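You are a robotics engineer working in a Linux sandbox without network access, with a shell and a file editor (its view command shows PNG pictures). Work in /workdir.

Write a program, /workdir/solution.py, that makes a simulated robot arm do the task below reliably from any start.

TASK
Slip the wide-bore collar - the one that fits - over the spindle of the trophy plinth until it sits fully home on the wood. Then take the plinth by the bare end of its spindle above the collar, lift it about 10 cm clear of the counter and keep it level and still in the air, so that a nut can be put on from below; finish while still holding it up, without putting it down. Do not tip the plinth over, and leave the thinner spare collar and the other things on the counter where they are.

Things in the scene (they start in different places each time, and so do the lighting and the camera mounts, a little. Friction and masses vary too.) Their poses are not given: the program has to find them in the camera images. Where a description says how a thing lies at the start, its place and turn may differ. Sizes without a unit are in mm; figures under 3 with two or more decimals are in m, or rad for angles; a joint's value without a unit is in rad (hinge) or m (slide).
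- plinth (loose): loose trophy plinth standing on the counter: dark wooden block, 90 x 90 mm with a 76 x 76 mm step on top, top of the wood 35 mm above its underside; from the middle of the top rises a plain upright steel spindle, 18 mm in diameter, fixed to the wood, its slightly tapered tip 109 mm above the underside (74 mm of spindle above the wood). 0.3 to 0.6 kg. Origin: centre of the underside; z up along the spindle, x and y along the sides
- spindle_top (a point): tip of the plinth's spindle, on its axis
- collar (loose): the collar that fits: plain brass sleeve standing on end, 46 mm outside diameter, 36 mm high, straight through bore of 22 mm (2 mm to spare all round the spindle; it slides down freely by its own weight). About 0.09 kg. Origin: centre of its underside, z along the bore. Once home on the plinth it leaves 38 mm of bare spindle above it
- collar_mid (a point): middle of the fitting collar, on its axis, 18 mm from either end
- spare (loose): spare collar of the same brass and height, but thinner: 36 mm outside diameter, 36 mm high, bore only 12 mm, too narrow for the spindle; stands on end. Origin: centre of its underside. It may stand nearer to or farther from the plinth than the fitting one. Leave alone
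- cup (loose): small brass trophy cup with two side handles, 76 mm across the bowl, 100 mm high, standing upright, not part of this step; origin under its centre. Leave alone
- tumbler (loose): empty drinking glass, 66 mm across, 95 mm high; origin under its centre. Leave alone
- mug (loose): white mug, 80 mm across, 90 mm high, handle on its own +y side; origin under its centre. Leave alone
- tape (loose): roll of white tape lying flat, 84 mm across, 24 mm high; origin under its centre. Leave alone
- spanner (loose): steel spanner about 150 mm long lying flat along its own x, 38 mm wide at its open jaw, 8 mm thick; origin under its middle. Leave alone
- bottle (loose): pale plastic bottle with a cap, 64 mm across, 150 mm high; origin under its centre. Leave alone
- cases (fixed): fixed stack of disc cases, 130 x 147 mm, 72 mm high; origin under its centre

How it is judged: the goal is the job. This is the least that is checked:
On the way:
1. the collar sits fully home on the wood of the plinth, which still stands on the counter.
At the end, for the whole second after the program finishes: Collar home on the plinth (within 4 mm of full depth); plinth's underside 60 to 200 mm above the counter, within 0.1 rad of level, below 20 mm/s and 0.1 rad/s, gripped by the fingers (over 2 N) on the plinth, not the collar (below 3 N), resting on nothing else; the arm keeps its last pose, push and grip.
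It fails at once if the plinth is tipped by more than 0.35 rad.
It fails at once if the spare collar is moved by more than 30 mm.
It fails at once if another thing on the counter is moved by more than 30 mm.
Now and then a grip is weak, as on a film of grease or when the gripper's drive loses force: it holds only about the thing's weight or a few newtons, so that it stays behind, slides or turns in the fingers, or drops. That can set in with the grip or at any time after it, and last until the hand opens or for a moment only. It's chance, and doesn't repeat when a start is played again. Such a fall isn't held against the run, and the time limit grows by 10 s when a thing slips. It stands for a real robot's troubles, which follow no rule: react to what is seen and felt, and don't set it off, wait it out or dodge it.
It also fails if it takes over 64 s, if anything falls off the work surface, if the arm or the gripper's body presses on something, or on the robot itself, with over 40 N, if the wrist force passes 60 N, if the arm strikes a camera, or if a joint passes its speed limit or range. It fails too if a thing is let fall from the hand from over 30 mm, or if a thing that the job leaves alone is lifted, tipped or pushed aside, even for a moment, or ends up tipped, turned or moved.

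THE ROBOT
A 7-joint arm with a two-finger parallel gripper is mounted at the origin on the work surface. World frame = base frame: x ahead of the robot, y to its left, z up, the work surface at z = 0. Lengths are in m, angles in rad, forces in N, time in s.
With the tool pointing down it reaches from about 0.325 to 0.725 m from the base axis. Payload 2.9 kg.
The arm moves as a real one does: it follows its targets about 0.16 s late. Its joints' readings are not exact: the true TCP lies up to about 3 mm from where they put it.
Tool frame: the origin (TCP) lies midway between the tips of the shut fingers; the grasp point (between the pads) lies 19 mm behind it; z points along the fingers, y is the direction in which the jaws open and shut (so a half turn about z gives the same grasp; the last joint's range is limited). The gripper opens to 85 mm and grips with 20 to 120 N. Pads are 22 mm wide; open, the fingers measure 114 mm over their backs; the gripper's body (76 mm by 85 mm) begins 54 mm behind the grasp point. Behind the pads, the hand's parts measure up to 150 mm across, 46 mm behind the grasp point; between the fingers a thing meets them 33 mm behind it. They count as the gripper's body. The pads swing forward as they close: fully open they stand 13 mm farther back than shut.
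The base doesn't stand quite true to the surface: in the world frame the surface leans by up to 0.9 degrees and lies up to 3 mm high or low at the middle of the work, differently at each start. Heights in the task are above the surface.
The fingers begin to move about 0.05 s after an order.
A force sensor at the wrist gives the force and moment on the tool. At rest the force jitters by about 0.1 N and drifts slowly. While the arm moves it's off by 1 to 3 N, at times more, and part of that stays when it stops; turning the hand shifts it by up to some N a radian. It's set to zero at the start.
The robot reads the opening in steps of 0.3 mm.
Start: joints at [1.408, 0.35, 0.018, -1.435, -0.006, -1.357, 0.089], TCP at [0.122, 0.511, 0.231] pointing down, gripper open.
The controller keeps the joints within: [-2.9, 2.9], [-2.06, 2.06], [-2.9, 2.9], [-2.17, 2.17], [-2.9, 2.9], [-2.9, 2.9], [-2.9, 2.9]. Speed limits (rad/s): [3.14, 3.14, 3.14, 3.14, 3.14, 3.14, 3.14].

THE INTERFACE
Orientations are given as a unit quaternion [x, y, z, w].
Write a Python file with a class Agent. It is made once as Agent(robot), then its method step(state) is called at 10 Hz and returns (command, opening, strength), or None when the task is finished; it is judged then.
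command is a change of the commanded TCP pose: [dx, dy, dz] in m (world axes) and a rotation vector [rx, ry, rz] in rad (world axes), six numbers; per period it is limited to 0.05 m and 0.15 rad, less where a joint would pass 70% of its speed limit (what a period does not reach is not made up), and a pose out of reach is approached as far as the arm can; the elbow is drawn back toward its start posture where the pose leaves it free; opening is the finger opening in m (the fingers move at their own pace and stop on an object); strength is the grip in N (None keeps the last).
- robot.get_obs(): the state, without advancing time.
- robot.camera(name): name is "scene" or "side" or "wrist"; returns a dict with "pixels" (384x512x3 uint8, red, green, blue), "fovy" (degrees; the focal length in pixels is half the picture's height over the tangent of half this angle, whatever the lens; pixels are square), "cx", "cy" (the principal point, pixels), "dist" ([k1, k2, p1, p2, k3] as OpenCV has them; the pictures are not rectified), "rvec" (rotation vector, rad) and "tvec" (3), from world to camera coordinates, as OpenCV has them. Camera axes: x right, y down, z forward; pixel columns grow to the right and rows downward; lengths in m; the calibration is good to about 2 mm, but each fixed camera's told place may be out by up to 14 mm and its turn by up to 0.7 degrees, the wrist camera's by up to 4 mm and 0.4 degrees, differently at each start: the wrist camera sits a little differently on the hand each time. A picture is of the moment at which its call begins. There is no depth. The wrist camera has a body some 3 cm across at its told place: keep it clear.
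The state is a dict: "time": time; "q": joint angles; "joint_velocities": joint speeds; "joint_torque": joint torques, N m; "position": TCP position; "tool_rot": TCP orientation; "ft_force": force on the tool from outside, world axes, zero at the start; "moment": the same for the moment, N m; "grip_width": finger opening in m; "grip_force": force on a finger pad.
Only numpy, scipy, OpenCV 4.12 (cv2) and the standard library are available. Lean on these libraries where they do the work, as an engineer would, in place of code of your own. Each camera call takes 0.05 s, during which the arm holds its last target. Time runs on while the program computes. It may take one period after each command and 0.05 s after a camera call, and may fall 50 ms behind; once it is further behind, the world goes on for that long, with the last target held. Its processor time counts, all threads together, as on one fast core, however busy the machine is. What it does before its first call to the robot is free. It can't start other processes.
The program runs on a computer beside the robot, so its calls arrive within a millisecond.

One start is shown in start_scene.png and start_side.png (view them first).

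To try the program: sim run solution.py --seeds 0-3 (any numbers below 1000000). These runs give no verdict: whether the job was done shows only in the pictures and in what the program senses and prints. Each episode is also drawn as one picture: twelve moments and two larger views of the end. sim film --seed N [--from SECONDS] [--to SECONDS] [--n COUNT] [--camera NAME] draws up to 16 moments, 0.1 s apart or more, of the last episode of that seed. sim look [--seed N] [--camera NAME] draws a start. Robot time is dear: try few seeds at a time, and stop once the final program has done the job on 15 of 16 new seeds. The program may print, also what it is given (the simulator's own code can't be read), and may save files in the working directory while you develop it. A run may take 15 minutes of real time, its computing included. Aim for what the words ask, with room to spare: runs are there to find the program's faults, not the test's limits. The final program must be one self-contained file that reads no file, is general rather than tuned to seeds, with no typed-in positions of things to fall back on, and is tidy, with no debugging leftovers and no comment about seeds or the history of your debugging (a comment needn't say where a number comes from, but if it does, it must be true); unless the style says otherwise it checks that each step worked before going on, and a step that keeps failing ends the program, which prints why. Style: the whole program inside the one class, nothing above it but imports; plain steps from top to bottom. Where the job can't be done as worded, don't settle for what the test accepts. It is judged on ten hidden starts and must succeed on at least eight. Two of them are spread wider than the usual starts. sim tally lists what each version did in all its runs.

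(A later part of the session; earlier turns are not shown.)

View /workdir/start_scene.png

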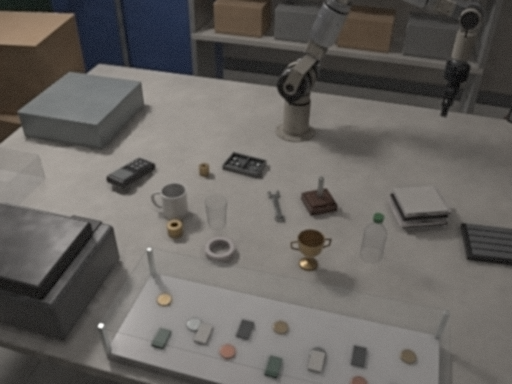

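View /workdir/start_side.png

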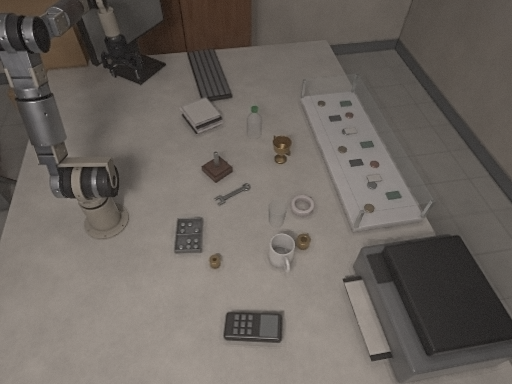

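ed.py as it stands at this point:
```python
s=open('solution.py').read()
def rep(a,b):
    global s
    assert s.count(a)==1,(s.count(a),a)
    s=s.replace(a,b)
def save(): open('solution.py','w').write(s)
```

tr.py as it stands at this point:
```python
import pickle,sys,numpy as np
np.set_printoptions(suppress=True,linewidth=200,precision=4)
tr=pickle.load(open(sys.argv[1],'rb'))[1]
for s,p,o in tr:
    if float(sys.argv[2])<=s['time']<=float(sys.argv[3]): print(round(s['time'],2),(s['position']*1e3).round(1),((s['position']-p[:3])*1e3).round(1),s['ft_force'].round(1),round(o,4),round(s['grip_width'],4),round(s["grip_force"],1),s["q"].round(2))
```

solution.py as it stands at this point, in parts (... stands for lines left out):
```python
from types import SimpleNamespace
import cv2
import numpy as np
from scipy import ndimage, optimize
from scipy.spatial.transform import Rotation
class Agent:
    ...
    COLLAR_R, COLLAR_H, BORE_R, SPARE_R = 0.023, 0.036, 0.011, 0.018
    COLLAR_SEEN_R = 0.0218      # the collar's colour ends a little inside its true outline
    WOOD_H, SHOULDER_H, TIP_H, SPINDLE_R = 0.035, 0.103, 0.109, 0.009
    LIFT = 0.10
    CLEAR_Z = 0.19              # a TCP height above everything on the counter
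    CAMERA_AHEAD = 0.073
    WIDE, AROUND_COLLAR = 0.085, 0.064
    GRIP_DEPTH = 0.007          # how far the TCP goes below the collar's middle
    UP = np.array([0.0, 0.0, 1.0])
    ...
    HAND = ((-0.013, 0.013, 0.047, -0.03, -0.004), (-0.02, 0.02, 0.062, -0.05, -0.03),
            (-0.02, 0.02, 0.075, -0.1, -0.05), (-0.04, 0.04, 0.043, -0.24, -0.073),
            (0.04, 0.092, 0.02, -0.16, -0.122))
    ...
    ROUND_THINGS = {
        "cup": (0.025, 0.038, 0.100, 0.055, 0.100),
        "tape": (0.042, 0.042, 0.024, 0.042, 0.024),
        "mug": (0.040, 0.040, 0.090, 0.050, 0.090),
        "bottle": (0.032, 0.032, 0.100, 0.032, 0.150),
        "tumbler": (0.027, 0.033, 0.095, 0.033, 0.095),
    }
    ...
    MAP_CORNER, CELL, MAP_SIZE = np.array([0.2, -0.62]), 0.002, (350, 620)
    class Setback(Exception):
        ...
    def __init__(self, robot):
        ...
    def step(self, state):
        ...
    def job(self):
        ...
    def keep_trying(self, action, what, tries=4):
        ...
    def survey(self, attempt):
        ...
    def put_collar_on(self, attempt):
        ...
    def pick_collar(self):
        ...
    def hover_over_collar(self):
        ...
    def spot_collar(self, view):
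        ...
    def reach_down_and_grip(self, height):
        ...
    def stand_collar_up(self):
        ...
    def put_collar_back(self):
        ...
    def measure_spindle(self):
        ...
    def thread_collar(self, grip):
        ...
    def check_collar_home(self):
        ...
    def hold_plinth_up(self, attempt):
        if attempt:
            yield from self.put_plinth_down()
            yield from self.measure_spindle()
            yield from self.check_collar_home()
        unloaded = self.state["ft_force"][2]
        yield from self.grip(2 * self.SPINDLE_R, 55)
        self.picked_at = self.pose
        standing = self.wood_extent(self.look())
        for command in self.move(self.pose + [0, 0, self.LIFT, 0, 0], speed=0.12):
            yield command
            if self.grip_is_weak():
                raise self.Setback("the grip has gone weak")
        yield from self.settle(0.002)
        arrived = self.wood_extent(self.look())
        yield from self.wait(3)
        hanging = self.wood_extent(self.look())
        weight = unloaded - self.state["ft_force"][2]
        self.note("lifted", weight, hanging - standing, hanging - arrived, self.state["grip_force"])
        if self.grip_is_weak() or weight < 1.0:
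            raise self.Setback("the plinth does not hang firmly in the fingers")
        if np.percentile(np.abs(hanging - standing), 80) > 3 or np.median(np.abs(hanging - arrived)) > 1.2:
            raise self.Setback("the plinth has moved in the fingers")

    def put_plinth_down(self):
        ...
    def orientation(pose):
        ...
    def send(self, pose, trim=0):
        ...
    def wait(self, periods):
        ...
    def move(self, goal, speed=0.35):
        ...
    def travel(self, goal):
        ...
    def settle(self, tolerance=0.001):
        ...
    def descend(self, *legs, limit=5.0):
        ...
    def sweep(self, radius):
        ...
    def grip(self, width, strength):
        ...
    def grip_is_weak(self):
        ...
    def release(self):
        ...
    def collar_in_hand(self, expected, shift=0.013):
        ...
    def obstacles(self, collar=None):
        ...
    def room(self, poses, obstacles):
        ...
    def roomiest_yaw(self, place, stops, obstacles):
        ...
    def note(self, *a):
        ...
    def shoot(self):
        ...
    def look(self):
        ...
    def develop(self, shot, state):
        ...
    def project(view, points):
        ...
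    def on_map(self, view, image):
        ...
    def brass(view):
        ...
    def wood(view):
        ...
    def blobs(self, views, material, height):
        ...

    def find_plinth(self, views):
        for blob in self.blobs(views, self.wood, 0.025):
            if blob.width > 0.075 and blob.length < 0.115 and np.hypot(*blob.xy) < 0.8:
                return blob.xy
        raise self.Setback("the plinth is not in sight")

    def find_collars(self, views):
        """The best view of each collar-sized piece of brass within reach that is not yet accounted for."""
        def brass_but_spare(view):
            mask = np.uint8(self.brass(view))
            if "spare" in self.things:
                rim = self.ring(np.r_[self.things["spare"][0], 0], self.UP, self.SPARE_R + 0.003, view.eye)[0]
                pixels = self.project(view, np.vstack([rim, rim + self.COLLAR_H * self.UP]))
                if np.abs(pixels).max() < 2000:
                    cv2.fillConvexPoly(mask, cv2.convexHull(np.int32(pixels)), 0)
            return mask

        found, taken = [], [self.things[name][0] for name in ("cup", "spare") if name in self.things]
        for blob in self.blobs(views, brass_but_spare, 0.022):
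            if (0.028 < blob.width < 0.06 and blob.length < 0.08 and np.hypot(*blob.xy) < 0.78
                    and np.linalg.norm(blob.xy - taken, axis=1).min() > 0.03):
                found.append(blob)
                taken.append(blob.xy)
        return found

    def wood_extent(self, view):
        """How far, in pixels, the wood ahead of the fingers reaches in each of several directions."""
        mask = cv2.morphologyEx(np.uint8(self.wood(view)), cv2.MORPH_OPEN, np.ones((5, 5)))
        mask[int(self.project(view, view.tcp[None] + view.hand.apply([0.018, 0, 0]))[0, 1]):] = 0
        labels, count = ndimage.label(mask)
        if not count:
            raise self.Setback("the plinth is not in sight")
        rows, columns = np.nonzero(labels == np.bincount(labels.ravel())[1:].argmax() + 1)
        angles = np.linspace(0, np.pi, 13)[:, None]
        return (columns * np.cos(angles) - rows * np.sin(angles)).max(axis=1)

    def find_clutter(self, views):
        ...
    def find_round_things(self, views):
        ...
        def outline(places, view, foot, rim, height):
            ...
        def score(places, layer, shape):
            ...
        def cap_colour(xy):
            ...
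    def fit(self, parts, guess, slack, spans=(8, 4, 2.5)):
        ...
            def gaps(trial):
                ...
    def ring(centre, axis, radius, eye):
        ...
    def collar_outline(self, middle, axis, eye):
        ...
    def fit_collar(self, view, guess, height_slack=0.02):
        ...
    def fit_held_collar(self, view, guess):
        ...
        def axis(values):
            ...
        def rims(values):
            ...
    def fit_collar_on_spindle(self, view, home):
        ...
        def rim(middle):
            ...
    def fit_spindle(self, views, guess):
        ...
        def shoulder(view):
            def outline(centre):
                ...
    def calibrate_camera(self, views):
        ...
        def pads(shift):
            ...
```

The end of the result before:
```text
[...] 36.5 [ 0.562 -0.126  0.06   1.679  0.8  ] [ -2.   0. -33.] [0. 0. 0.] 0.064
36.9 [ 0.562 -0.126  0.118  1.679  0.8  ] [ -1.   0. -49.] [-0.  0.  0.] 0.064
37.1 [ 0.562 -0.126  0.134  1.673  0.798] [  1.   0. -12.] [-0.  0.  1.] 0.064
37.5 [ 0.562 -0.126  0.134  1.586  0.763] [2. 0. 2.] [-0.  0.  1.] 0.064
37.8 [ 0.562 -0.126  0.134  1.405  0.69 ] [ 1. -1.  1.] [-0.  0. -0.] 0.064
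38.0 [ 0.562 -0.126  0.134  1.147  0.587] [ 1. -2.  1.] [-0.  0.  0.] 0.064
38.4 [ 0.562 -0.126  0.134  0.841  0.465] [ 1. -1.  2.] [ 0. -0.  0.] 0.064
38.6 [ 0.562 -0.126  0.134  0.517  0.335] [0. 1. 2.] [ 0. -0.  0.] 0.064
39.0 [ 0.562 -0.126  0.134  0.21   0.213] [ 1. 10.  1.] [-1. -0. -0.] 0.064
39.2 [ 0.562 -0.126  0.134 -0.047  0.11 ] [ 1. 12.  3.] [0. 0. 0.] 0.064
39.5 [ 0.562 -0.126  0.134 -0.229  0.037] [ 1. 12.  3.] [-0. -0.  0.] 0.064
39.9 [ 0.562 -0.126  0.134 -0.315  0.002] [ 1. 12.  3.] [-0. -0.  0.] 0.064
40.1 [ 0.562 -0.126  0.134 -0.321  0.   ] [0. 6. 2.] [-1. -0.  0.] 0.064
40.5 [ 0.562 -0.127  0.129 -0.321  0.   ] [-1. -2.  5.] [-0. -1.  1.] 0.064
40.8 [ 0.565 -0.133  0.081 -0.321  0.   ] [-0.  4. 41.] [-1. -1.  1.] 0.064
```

```bash
cd /workdir; python3 - <<'E'
import ed
from ed import *
a=ed.s.index("    def find_collars"); b=ed.s.index("    def wood_extent")
ed.s=ed.s[:a]+'''    def find_collars(self, views):
        """Each collar-sized piece of brass within reach, the cup and the known spare left out."""
        known = [(self.things["cup"][0], *self.ROUND_THINGS["cup"][:3])]
        if "spare" in self.things:
            known.append((self.things["spare"][0], self.SPARE_R, self.SPARE_R, self.COLLAR_H))

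        def other_brass(view):
            mask = np.uint8(self.brass(view))
            for place, foot, rim, height in known:
                if np.linalg.norm(place - view.eye[:2]) < view.eye[2]:
                    rings = [self.ring(np.r_[place, z], self.UP, radius + 0.003, view.eye)[0]
                             for z, radius in ((0, foot), (height, rim))]
                    cv2.fillConvexPoly(mask, cv2.convexHull(np.int32(self.project(view, np.vstack(rings)))), 0)
            return mask

        found = []
        for blob in self.blobs(views, other_brass, 0.022):
            if 0.028 < blob.width < 0.06 and blob.length < 0.08 and np.hypot(*blob.xy) < 0.78:
                same = [other for other in found if np.linalg.norm(other.xy - blob.xy) < 0.03]
                if not same:
                    found.append(blob)
                elif blob.slant < 0.2:
                    same[0].width = max(same[0].width, blob.width)      # it may have been partly hidden
        return found

'''+ed.s[b:]
rep("if np.percentile(np.abs(hanging - standing), 80) > 3 or np.median(np.abs(hanging - arrived)) > 1.2:",
    "shifted, creeping = np.percentile(np.abs([hanging - standing, hanging - arrived]), 75, axis=1)\n        if shifted > 2.2 or creeping > 1.5:")
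rep('self.note("lifted", weight, hanging - standing, hanging - arrived,','self.note("lifted", weight, np.percentile(np.abs([hanging - standing, hanging - arrived]), 75, axis=1),')
save()
E
cat > dev7.py <<'E'
import pickle,glob,cv2,numpy as np
from solution import Agent
class Rb:
    def get_obs(s): return st0
for f in sorted(glob.glob('old/r_*')+glob.glob('data/r_*')):
    L,tr,th,col,sp,sh=pickle.load(open(f,'rb')); st0=L[0][1]
    a=Agent(Rb()); a.calibrate_camera([a.develop(*x) for x in L[:9]]); vs=[a.develop(*x) for x in L[:9]]
    a.things={k:v for k,v in th.items() if k!='spare'}
    print(f,[(b.xy.round(3).tolist(),round(b.width*1e3)) for b in a.find_collars(vs)],len([b for b in a.blobs(vs,a.wood,.025) if b.width>.075 and b.length<.115]))
E
python3 dev7.py; mv data/r_* old/
cat >> fault.py <<'E'
    def send(s,p,trim=0):
        if MODE=='spin' and s.held_width and s.strength==25 and np.linalg.norm(p[:2]-s.spindle[:2])<.005:
            if p[2]<.095 and not s.done: s.done=True; s.opening=.052; s.k=0
            elif s.done:
                s.k+=1
                if s.k==2: s.opening=0
        yield from super().send(p,trim)
E
(cat solution.py hook.py fault.py; echo "MODE='spin'") > devf.py; sim run devf.py --seeds 28| cut -c1-200;  cat solution.py hook.py > dev.py; sim run dev.py --seeds 30-35 | grep -v -E 'camera|drawn|printed'
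```

```text
data/r_16219000.pkl [([0.572, -0.127], 46), ([0.598, -0.346], 32)] 2
data/r_16326781.pkl [([0.546, -0.145], 45), ([0.576, -0.288], 38)] 3
old/r_15127220.pkl [([0.548, -0.013], 35), ([0.562, -0.387], 48)] 7
old/r_15130858.pkl [([0.455, -0.06], 35), ([0.585, -0.19], 47)] 7
old/r_15131539.pkl [([0.483, -0.243], 46), ([0.554, -0.373], 37)] 6
old/r_15135901.pkl [([0.483, -0.021], 34), ([0.626, -0.341], 44)] 7
old/r_15531027.pkl [([0.421, -0.148], 43), ([0.431, -0.386], 35)] 2
old/r_15533498.pkl [([0.41, -0.212], 36), ([0.602, -0.373], 46)] 6
old/r_15541734.pkl [([0.42, -0.343], 34), ([0.466, -0.057], 45)] 6
old/r_15542494.pkl [([0.546, -0.145], 45), ([0.576, -0.288], 38)] 3
old/r_15568978.pkl [([0.447, -0.125], 35), ([0.581, -0.33], 45)] 2
old/r_15572530.pkl [([0.368, -0.327], 45), ([0.561, -0.193], 37)] 2
old/r_15680824.pkl [([0.546, -0.145], 45), ([0.576, -0.288], 38)] 3
old/r_15686176.pkl [([0.492, -0.131], 35), ([0.562, -0.187], 45)] 6
old/r_15692098.pkl [([0.572, -0.127], 46), ([0.598, -0.346], 32)] 2
old/r_15789931.pkl [([0.492, -0.131], 35), ([0.562, -0.187], 45)] 6
old/r_15903363.pkl [([0.572, -0.127], 46), ([0.598, -0.346], 32)] 2
old/r_15979351.pkl [([0.546, -0.145], 45), ([0.576, -0.288], 38)] 3
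seed 28: ran (35.72 s, 0.62 s of it while the program computed)
  peaks (forces smoothed over 0.04 s; joint_speed as a share of its limit): {'wrist_N': 7.16, 'joint_speed': 0.41}
  printed:
    4.1 camera [-0.0003  0.0025 -0.0014] 1.0
    4.1 yaw -1.5 0.017
    6.7 hover [ 0.6137 -0.187   0.0205] 0.8571
    7.8 near [ 0.6136 -0.187   0.0194] 0.8929
    11.5 grip 0.0451 26.0158 [-0.2578  0.1048 -0.5411]
    11.5 in hand [ 0.0001  0.0001 -0.0071] 0.0211 0.9286 0.0451 26.0158
    12.1 in hand [ 0.0001  0.0001 -0.0071] 0.0215 0.9464 0.0451 26.0104
    12.1 yaw -0.5 0.0379
    16.5 spindle [0.5823 0.241  0.1049] 1.0 [-0.0008 -0.0005  0.0019]
    16.5 in hand [ 0.0003  0.0001 -0.0071] 0.0151 0.9821 0.0451 26.0107
    18.2 in hand [-0.0006  0.0002 -0.0063] 0.0365 0.9107 0.0451 26.0067
    20.0 s, putting the collar on: it has slipped out of the fingers.
    25.2 yaw -0.5 0.0378
    29.5 spindle [0.5817 0.241  0.1045] 1.0 [-0.0009 -0.0002  0.0015]
    31.3 home 0.001 1.0
    32.4 grip 0.0163 54.5415 [0.9727 0.5983 4.5495]
    34.4 lifted 6.2325 [0.1895 0.    ] 53.7628
    Done: the collar is home and the plinth is held up by its spindle.
    /workdir/data/r_16493287.pkl
seed 28 drawn, picture: /workdir/pics/film_30_28.png
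1 run
seed 30: ran (27.57 s, 0.92 s of it while the program computed)
  peaks (forces smoothed over 0.04 s; joint_speed as a share of its limit): {'wrist_N': 13.5, 'joint_speed': 0.42}
    4.1 yaw -1.7 0.0277
    7.0 hover [ 0.5211 -0.2008  0.0164] 0.8214
    8.2 near [ 0.5205 -0.201   0.0162] 0.9107
    11.6 grip 0.0448 25.7364 [ 0.104  -0.0834  0.2086]
    11.6 in hand [-0.0004 -0.0001 -0.0055] -0.0185 0.9286 0.0448 25.7364
    12.2 in hand [-0.0003 -0.0001 -0.0056] -0.0224 0.9464 0.0448 25.6483
    12.2 yaw 0.0 0.04
    17.5 spindle [0.417  0.1151 0.0991] 1.0 [-0.0009 -0.0004 -0.0039]
    17.5 in hand [ 0.0004  0.0001 -0.0069] 0.0085 0.9464 0.0448 25.6677
    19.0 in hand [-0.      0.0002 -0.0065] 0.0194 0.8393 0.0448 25.6749
    22.2 touch 1.0 -0.0002 [-1.0577  0.8291 13.9013]
    23.3 home 0.0019 0.8056
    24.2 grip 0.0163 54.1825 [ 0.3144  0.0684 -0.4028]
    26.2 lifted 6.4561 [0.866 0.5  ] 53.7434
    Done: the collar is home and the plinth is held up by its spindle.
    /workdir/data/r_16580107.pkl
seed 31: ran (27.34 s, 0.79 s of it while the program computed)
  peaks (forces smoothed over 0.04 s; joint_speed as a share of its limit): {'wrist_N': 10.82, 'joint_speed': 0.34}
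    4.1 yaw -1.1 0.0247
    6.6 hover [ 0.5888 -0.3198  0.0149] 0.8214
    7.9 near [ 0.5887 -0.3202  0.0148] 0.8929
    10.5 grip 0.0451 26.0258 [-0.7562 -0.1666 -1.118 ]
    10.5 in hand [ 0.0005  0.0001 -0.0063] 0.0235 0.9286 0.0451 26.0258
    11.1 in hand [ 0.0005  0.0001 -0.0064] 0.0183 0.9286 0.0451 26.0297
    11.1 yaw 0.0 0.04
    16.0 spindle [0.4345 0.2059 0.1027] 1.0 [-0.0013 -0.0004 -0.0003]
    16.0 in hand [ 0.0001 -0.     -0.0061] -0.0144 0.9464 0.0451 26.0239
    18.7 in hand [-0.0003  0.     -0.0055] -0.0074 0.9286 0.0451 26.0229
    21.9 touch 1.0 -0.0015 [-2.3544 -0.3859 10.6484]
    23.0 home -0.0028 1.0
    24.0 grip 0.0163 54.8815 [-0.4531  0.04    0.5245]
    26.0 lifted 6.7567 [0.7071 0.    ] 54.0185
    Done: the collar is home and the plinth is held up by its spindle.
    /workdir/data/r_16569034.pkl
seed 32: ran (25.74 s, 0.79 s of it while the program computed)
  peaks (forces smoothed over 0.04 s; joint_speed as a share of its limit): {'wrist_N': 12.93, 'joint_speed': 0.18}
    4.1 yaw 0.0 0.04
    6.9 hover [ 0.5011 -0.0242  0.019 ] 0.8571
    8.3 near [ 0.5007 -0.0251  0.0176] 0.9464
    10.9 grip 0.0454 25.0 [-0.088   0.2024  6.2672]
    10.9 in hand [ 0.0001 -0.     -0.0068] 0.009 0.9643 0.0454 25.0
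    11.4 in hand [ 0.0003  0.     -0.007 ] 0.0046 1.0 0.0454 25.7138
    11.4 yaw 0.0 0.04
    14.8 spindle [0.4141 0.17   0.1022] 1.0 [-0.0001  0.0001 -0.0008]
    14.8 in hand [ 0.0001  0.     -0.0066] -0.0092 0.9464 0.0454 25.7245
    16.7 in hand [-0.0004  0.     -0.0061] 0.0035 0.9107 0.0454 25.725
    19.9 touch 1.0 -0.0002 [-1.0007 -0.1024 13.6087]
    21.4 home 0.0011 1.0
    22.4 grip 0.0163 54.7649 [-0.2141  0.4033  1.6129]
    24.4 lifted 5.5095 [0. 0.] 53.9861
    Done: the collar is home and the plinth is held up by its spindle.
    /workdir/data/r_16573586.pkl
seed 33: ran (35.41 s, 0.96 s of it while the program computed)
  peaks (forces smoothed over 0.04 s; joint_speed as a share of its limit): {'wrist_N': 13.17, 'joint_speed': 0.31}
    4.1 yaw -1.1 0.0367
    6.8 hover [ 0.4508 -0.3644  0.0199] 0.875
    8.9 near [ 0.4499 -0.3644  0.0189] 0.9464
    11.1 grip 0.0443 26.3063 [ 0.7851 -0.3046  0.7156]
    11.1 in hand [-0.0006  0.0002 -0.0066] -0.0192 0.9821 0.0443 26.3063
    11.7 in hand [ 0.0001  0.0002 -0.0075] 0.0074 0.9643 0.0443 22.5816
    11.7 yaw -0.5 0.0344
    16.0 spindle [0.5579 0.0719 0.0993] 1.0 [ 0.0011  0.     -0.0037]
    16.0 in hand [-0.0007  0.0001 -0.0065] -0.0286 0.9464 0.0443 22.6061
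    17.8 in hand [-0.0011  0.0001 -0.0061] -0.0203 0.9107 0.0443 22.6006
    21.1 touch 0.0 -0.0027 [ 0.5481 -0.2917  2.3555]
    22.2 home 0.0004 1.0
    23.2 grip 0.0163 54.9207 [ 0.7147 -0.0584  0.185 ]
    23.9 s, lifting the plinth: the grip has gone weak.
    24.0 s, lifting the plinth: it has slipped out of the fingers.
    24.5 yaw -0.5 0.0345
    27.0 spindle [0.5576 0.0719 0.0885] 1.0 [ 0.0012  0.0003 -0.0109]
    29.0 home 0.011 1.0
    29.0 s, lifting the plinth: the collar is not seen home on the wood.
    29.4 yaw -0.5 0.0345
    32.0 spindle [0.5575 0.0719 0.0902] 0.9 [0.0011 0.0003 0.0017]
    34.1 home 0.0076 0.9722
    34.1 s, lifting the plinth: the collar is not seen home on the wood.
    Giving up: lifting the plinth failed 4 times.
    /workdir/data/r_16617591.pkl
seed 34: ran (25.56 s, 0.81 s of it while the program computed)
  peaks (forces smoothed over 0.04 s; joint_speed as a share of its limit): {'wrist_N': 9.03, 'joint_speed': 0.59}
    4.1 yaw 0.3 0.0391
    6.4 hover [ 0.5192 -0.1836  0.014 ] 0.8929
    8.0 near [ 0.5182 -0.1838  0.0121] 0.9643
    10.6 grip 0.0457 25.0724 [0.359  0.5763 7.6748]
    10.6 in hand [ 0.      0.     -0.0073] 0.0199 1.0 0.0457 25.0724
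    11.2 in hand [ 0.0001  0.     -0.0073] 0.0217 0.9821 0.0457 25.7393
    11.2 yaw -0.7 0.0319
    15.6 spindle [0.5534 0.2504 0.0998] 1.0 [ 0.0011  0.0001 -0.0032]
    15.6 in hand [ 0.0007  0.0001 -0.0054] 0.013 0.9464 0.0443 33.3815
    16.9 in hand [ 0.0003  0.0001 -0.0049] 0.0159 0.9286 0.0443 33.4009
    20.2 touch 1.0 -0.001 [-0.6299  0.2796  7.9861]
    21.3 home -0.0002 1.0
    22.2 grip 0.0163 55.0798 [ 0.1164 -0.0854  0.868 ]
    24.2 lifted 4.4442 [1. 0.] 54.4888
    Done: the collar is home and the plinth is held up by its spindle.
    /workdir/data/r_16629501.pkl
seed 35: ran (26.9 s, 0.55 s of it while the program computed)
  peaks (forces smoothed over 0.04 s; joint_speed as a share of its limit): {'wrist_N': 13.7, 'joint_speed': 0.41}
    4.1 yaw -1.5 0.0171
    6.7 hover [ 0.5552 -0.2168  0.014 ] 0.8036
    8.8 near [ 0.5544 -0.2174  0.0143] 0.875
    11.4 grip 0.0457 25.1508 [0.6697 0.6248 6.2596]
    11.4 in hand [ 0.0008  0.0002 -0.0079] 0.0266 0.9464 0.0457 25.1508
    11.9 in hand [ 0.0008  0.0001 -0.0078] 0.0232 0.9821 0.0457 25.746
    11.9 yaw 0.0 0.04
    16.9 spindle [0.4725 0.076  0.1032] 1.0 [ 0.0001 -0.0013  0.0002]
    16.9 in hand [ 0.0002  0.0001 -0.0076] -0.0195 0.7857 0.0457 25.7516
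    18.2 in hand [-0.0001  0.0001 -0.007 ] -0.0083 0.875 0.0457 25.7513
    21.5 touch 1.0 -0.0013 [-1.6145  0.4217 13.7142]
    22.6 home -0.0033 1.0
    23.6 grip 0.0163 54.6834 [ 0.3028 -0.7993  0.9331]
    25.6 lifted 5.6129 [0.5 0. ] 53.7071
    Done: the collar is home and the plinth is held up by its spindle.
    /workdir/data/r_16630338.pkl
6 run
```

```bash
cd /workdir; python3 - <<'E'
import pickle,cv2,numpy as np
np.set_printoptions(suppress=True,linewidth=200)
L=pickle.load(open('data/r_16617591.pkl','rb'))[0]
print([(i,round(s['time'],1)) for i,(c,s) in enumerate(L)])
z=lambda i,y:cv2.resize(L[i][0]['pixels'][y-50:y+50,208:308,::-1],(400,400),interpolation=cv2.INTER_CUBIC)
cv2.imwrite('m.png',np.hstack([z(13,110),z(14,150),z(19,110),z(20,150),z(21,250)]))
tr=pickle.load(open('data/r_16629501.pkl','rb'))[1]
for s,p,o in tr:
    if 11<s['time']<14: print(round(s['time'],1),s['joint_velocities'].round(2),s['q'][4:].round(3),round(o,3),round(s['grip_width'],4),round(s['grip_force'],1),s['ft_force'].round(1))
E
python3 tr.py data/r_16617591.pkl 23 24.6 | cut -c1-110;  python3 tr.py data/r_16617591.pkl 20.3 21.5 | cut -c1-110
```

View /workdir/m.png

```text
[(0, 1.3), (1, 1.6), (2, 2.0), (3, 2.4), (4, 2.7), (5, 3.0), (6, 3.4), (7, 3.8), (8, 4.1), (9, 6.8), (10, 8.9), (11, 11.1), (12, 11.7), (13, 15.2), (14, 16.0), (15, 16.1), (16, 17.8), (17, 22.2), (18, 23.2), (19, 26.1), (20, 27.0), (21, 29.0), (22, 31.2), (23, 32.0), (24, 34.1)]
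11.1 [-0.01 -0.1   0.    0.01 -0.01 -0.13  0.01] [ 0.017 -0.894 -0.234] 0 0.0457 25.7 [-0.   0.1 -0. ]
11.2 [-0.01 -0.06  0.01  0.04 -0.01 -0.05  0.01] [ 0.016 -0.906 -0.233] 0 0.0457 25.7 [-0.4  0.2  0.2]
11.4 [-0.   -0.03  0.    0.02 -0.   -0.05  0.  ] [ 0.015 -0.912 -0.231] 0 0.0443 33.4 [ 0.2  0.4 -0.4]
11.5 [-0.   -0.1   0.    0.05 -0.02 -0.15  0.  ] [ 0.015 -0.921 -0.23 ] 0 0.0443 33.4 [-0.3  0.4 -1.5]
11.6 [-0.   -0.19  0.01  0.11 -0.01 -0.3  -0.  ] [ 0.014 -0.944 -0.231] 0 0.0443 33.4 [-0.1  0.  -1.1]
11.7 [-0.01 -0.26  0.01  0.17 -0.02 -0.43  0.  ] [ 0.012 -0.98  -0.23 ] 0 0.0443 33.4 [ 0.3  0.  -0.9]
11.8 [-0.01 -0.28  0.02  0.23 -0.02 -0.5   0.01] [ 0.011 -1.027 -0.229] 0 0.0443 33.4 [ 0.4  0.4 -1.2]
11.9 [-0.02 -0.26  0.02  0.26 -0.02 -0.51  0.01] [ 0.009 -1.078 -0.228] 0 0.0443 33.4 [ 0.3 -0.1 -0.7]
12.0 [-0.02 -0.21  0.02  0.24 -0.02 -0.43  0.01] [ 0.007 -1.126 -0.226] 0 0.0443 33.4 [-0.2 -0.3  0.5]
12.1 [-0.02 -0.13  0.02  0.16 -0.01 -0.29  0.01] [ 0.005 -1.163 -0.225] 0 0.0443 33.4 [-0.3 -0.1  0.1]
12.2 [-0.   -0.06  0.02  0.06 -0.01 -0.14  0.03] [ 0.004 -1.184 -0.223] 0 0.0443 33.4 [ 0.  -0.4  0. ]
12.3 [ 0.01 -0.04  0.01  0.   -0.   -0.06  0.09] [ 0.004 -1.193 -0.218] 0 0.0443 33.4 [ 0.2 -0.2 -0.6]
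12.4 [ 0.03 -0.09  0.01 -0.06 -0.01  0.07  0.18] [ 0.003 -1.194 -0.204] 0 0.0443 33.4 [ 1.  -0.1  0.4]
12.5 [ 0.24 -0.11  0.01 -0.18 -0.   -0.    0.29] [ 0.002 -1.192 -0.181] 0 0.0443 33.4 [ 0.2 -1.6  0.2]
12.6 [ 0.35 -0.13  0.1  -0.19  0.04  0.07  0.38] [ 0.002 -1.188 -0.147] 0 0.0443 33.4 [-0.6 -0.9  0.1]
12.7 [ 0.41 -0.16  0.02 -0.23 -0.    0.07  0.5 ] [ 0.002 -1.179 -0.102] 0 0.0443 33.4 [-0.4  0.   0.7]
12.8 [ 0.42 -0.16  0.03 -0.23 -0.02  0.07  0.61] [ 0.001 -1.172 -0.046] 0 0.0443 33.4 [ 0.3 -0.4  0.1]
12.9 [ 0.45 -0.16  0.05 -0.22 -0.02  0.07  0.7 ] [-0.001 -1.165  0.019] 0 0.0443 33.4 [ 0.4  0.1 -0.1]
13.0 [ 0.56 -0.14  0.08 -0.19 -0.01  0.06  0.78] [-0.003 -1.159  0.094] 0 0.0443 33.4 [-0.3 -0.1 -0.3]
13.1 [ 0.58 -0.11  0.08 -0.14 -0.03  0.04  0.84] [-0.006 -1.154  0.176] 0 0.0443 33.4 [ 0.5 -0.7 -0. ]
13.2 [ 0.59 -0.07  0.1  -0.09 -0.04  0.02  0.88] [-0.009 -1.151  0.262] 0 0.0443 33.4 [ 0.9 -0.2 -0.9]
13.3 [ 0.59 -0.02  0.11 -0.02 -0.04  0.    0.88] [-0.013 -1.149  0.35 ] 0 0.0443 33.4 [0.6 0.  0.3]
13.4 [ 0.59  0.    0.12  0.   -0.04 -0.    0.87] [-0.017 -1.149  0.438] 0 0.0443 33.4 [-0.8  0.6 -0.3]
13.5 [ 0.59  0.02  0.12  0.08 -0.05 -0.08  0.83] [-0.022 -1.151  0.523] 0 0.0443 33.4 [-0.3  0.1 -0.5]
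13.6 [ 0.5   0.1   0.12  0.15 -0.04 -0.05  0.78] [-0.026 -1.156  0.603] 0 0.0443 33.4 [0.4 1.2 0.2]
13.7 [ 0.45  0.13  0.1   0.19 -0.05 -0.06  0.7 ] [-0.032 -1.162  0.676] 0 0.0443 33.4 [ 0.3  0.8 -0.8]
13.8 [ 0.39  0.14  0.08  0.21 -0.05 -0.07  0.61] [-0.037 -1.169  0.741] 0 0.0443 33.4 [ 0.6 -0.2 -0.4]
13.9 [ 0.33  0.14  0.07  0.21 -0.04 -0.07  0.5 ] [-0.041 -1.176  0.797] 0 0.0443 33.4 [ 0.5  1.2 -0.5]
23.06 [558.2  72.1  75.1] [0.4 0.2 0.8] [ 0.7 -0.3 -0. ] 0 0.0163 54.9 [ 0.19  0.57  0.03 -1.54 -0.02 -1.03  0
23.16 [558.2  72.2  75.2] [ 0.4  0.2 -0.4] [ 0.7 -0.1  0.2] 0 0.0163 54.9 [ 0.19  0.57  0.03 -1.54 -0.02 -1.03
23.31 [558.2  72.2  75.1] [ 0.4  0.3 -4.1] [ 0.7 -0.2 -1.1] 0 0.0163 54.9 [ 0.19  0.57  0.03 -1.54 -0.02 -1.03
23.41 [558.2  72.1  75.2] [  0.3   0.2 -10. ] [ 0.6 -0.4 -4.3] 0 0.0163 54.4 [ 0.19  0.57  0.03 -1.54 -0.02 -1
23.51 [557.2  72.1  77.3] [ -0.6   0.2 -15.8] [ 0.7  0.1 -5. ] 0 0.0163 53.6 [ 0.19  0.56  0.03 -1.54 -0.02 -1
23.61 [557.4  72.2  82.7] [ -0.4   0.3 -20. ] [ 0.2  0.3 -4.4] 0 0.016 53.7 [ 0.19  0.56  0.03 -1.53 -0.02 -1.
23.71 [557.6  72.2  90. ] [ -0.3   0.3 -23.2] [ 0.1  0.3 -4.3] 0 0.0154 53.7 [ 0.19  0.55  0.03 -1.53 -0.02 -1
23.81 [557.8  72.2  98.9] [ -0.1   0.3 -25.4] [ 0.  -0.2 -4.1] 0 0.014 53.6 [ 0.19  0.54  0.03 -1.52 -0.02 -1.
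23.91 [560.5  72.8 111.4] [ 2.6  0.9 -3. ] [ 1.9 -0.1  0.8] 0 0.0021 0.0 [ 0.19  0.53  0.03 -1.5  -0.02 -1.11 
24.01 [558.2  72.8 118.4] [0.3 0.9 4.1] [ 0.5 -0.5  0.6] 0.064 0.0 0.0 [ 0.19  0.52  0.03 -1.49 -0.02 -1.13  0
24.11 [558.1  73.2 118.6] [0.2 1.3 4.2] [ 0.4 -0.3 -0.7] 0.064 0.0059 0.0 [ 0.19  0.52  0.03 -1.49 -0.02 -1.13
24.21 [558.1  73.1 118.5] [0.3 1.2 4.2] [-0.4 -0.4 -0.7] 0.064 0.0208 0.0 [ 0.19  0.52  0.03 -1.49 -0.02 -1.13
24.31 [559.   73.  118.5] [1.1 1.1 4.2] [ 0.1 -0.2 -0.8] 0.064 0.0356 0.0 [ 0.19  0.52  0.03 -1.49 -0.02 -1.13
24.41 [559.5  72.5 118.5] [1.6 0.6 4.2] [ 0.2  0.1 -0.5] 0.064 0.0508 0.0 [ 0.19  0.52  0.03 -1.49 -0.02 -1.12
24.51 [559.7  72.2 118.4] [1.9 0.3 0.3] [ 0.2 -0.2  0.1] 0.064 0.0636 0.0 [ 0.19  0.52  0.03 -1.49 -0.02 -1.12
20.31 [558.8  71.7  50.3] [ 0.2 -0.1  4.5] [ 0.2 -0.3 -1. ] 0 0.0443 22.6 [ 0.17  0.59  0.05 -1.57 -0.03 -0.98
20.41 [558.8  71.7  48.8] [ 0.2 -0.1  4.5] [ 0.2 -0.5 -0.9] 0 0.0443 22.6 [ 0.17  0.6   0.05 -1.57 -0.03 -0.98
20.51 [558.8  71.7  47.3] [ 0.2 -0.1  4.5] [ 0.  -0.4 -0.9] 0 0.0443 22.6 [ 0.17  0.6   0.05 -1.57 -0.03 -0.97
20.61 [558.8  71.7  45.7] [ 0.2 -0.1  4.4] [ 0.1 -0.1 -0.8] 0 0.0443 22.6 [ 0.17  0.6   0.05 -1.57 -0.03 -0.97
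20.71 [558.7  71.7  44.2] [ 0.2 -0.1  4.4] [ 0.1 -0.6 -1. ] 0 0.0443 22.6 [ 0.17  0.6   0.05 -1.57 -0.03 -0.97
20.81 [558.7  71.7  42.7] [ 0.2 -0.1  3.9] [ 0.1 -0.1 -0.7] 0 0.0443 22.6 [ 0.18  0.61  0.04 -1.57 -0.03 -0.96
20.91 [559.1  71.6  41.9] [ 0.6 -0.2  3.1] [-0.1 -0.3  2.3] 0 0.0443 22.6 [ 0.18  0.61  0.04 -1.57 -0.03 -0.96
21.01 [559.2  71.5  40.7] [ 0.7 -0.2  1.9] [ 0.3 -0.1  2.2] 0 0.0445 22.6 [ 0.18  0.61  0.04 -1.57 -0.03 -0.96
21.11 [559.1  71.6  40.1] [ 0.6 -0.2  1.3] [ 0.5 -0.3  2.4] 0.064 0.0445 22.6 [ 0.18  0.61  0.04 -1.57 -0.03 -
21.21 [558.6  71.8  39.3] [ 0.  -0.   0.5] [ 0.4  0.1 -0.2] 0.064 0.0502 0.0 [ 0.18  0.61  0.04 -1.57 -0.03 -0
21.31 [558.4  71.8  39.1] [-0.2  0.   0.3] [ 0.4 -0.1 -0.1] 0.064 0.0636 0.0 [ 0.18  0.61  0.04 -1.57 -0.03 -0
21.41 [558.3  71.7  39. ] [-0.2 -0.1 -3.1] [ 0.4 -0.1 -0.2] 0.064 0.0639 0.0 [ 0.18  0.61  0.04 -1.57 -0.03 -0
```

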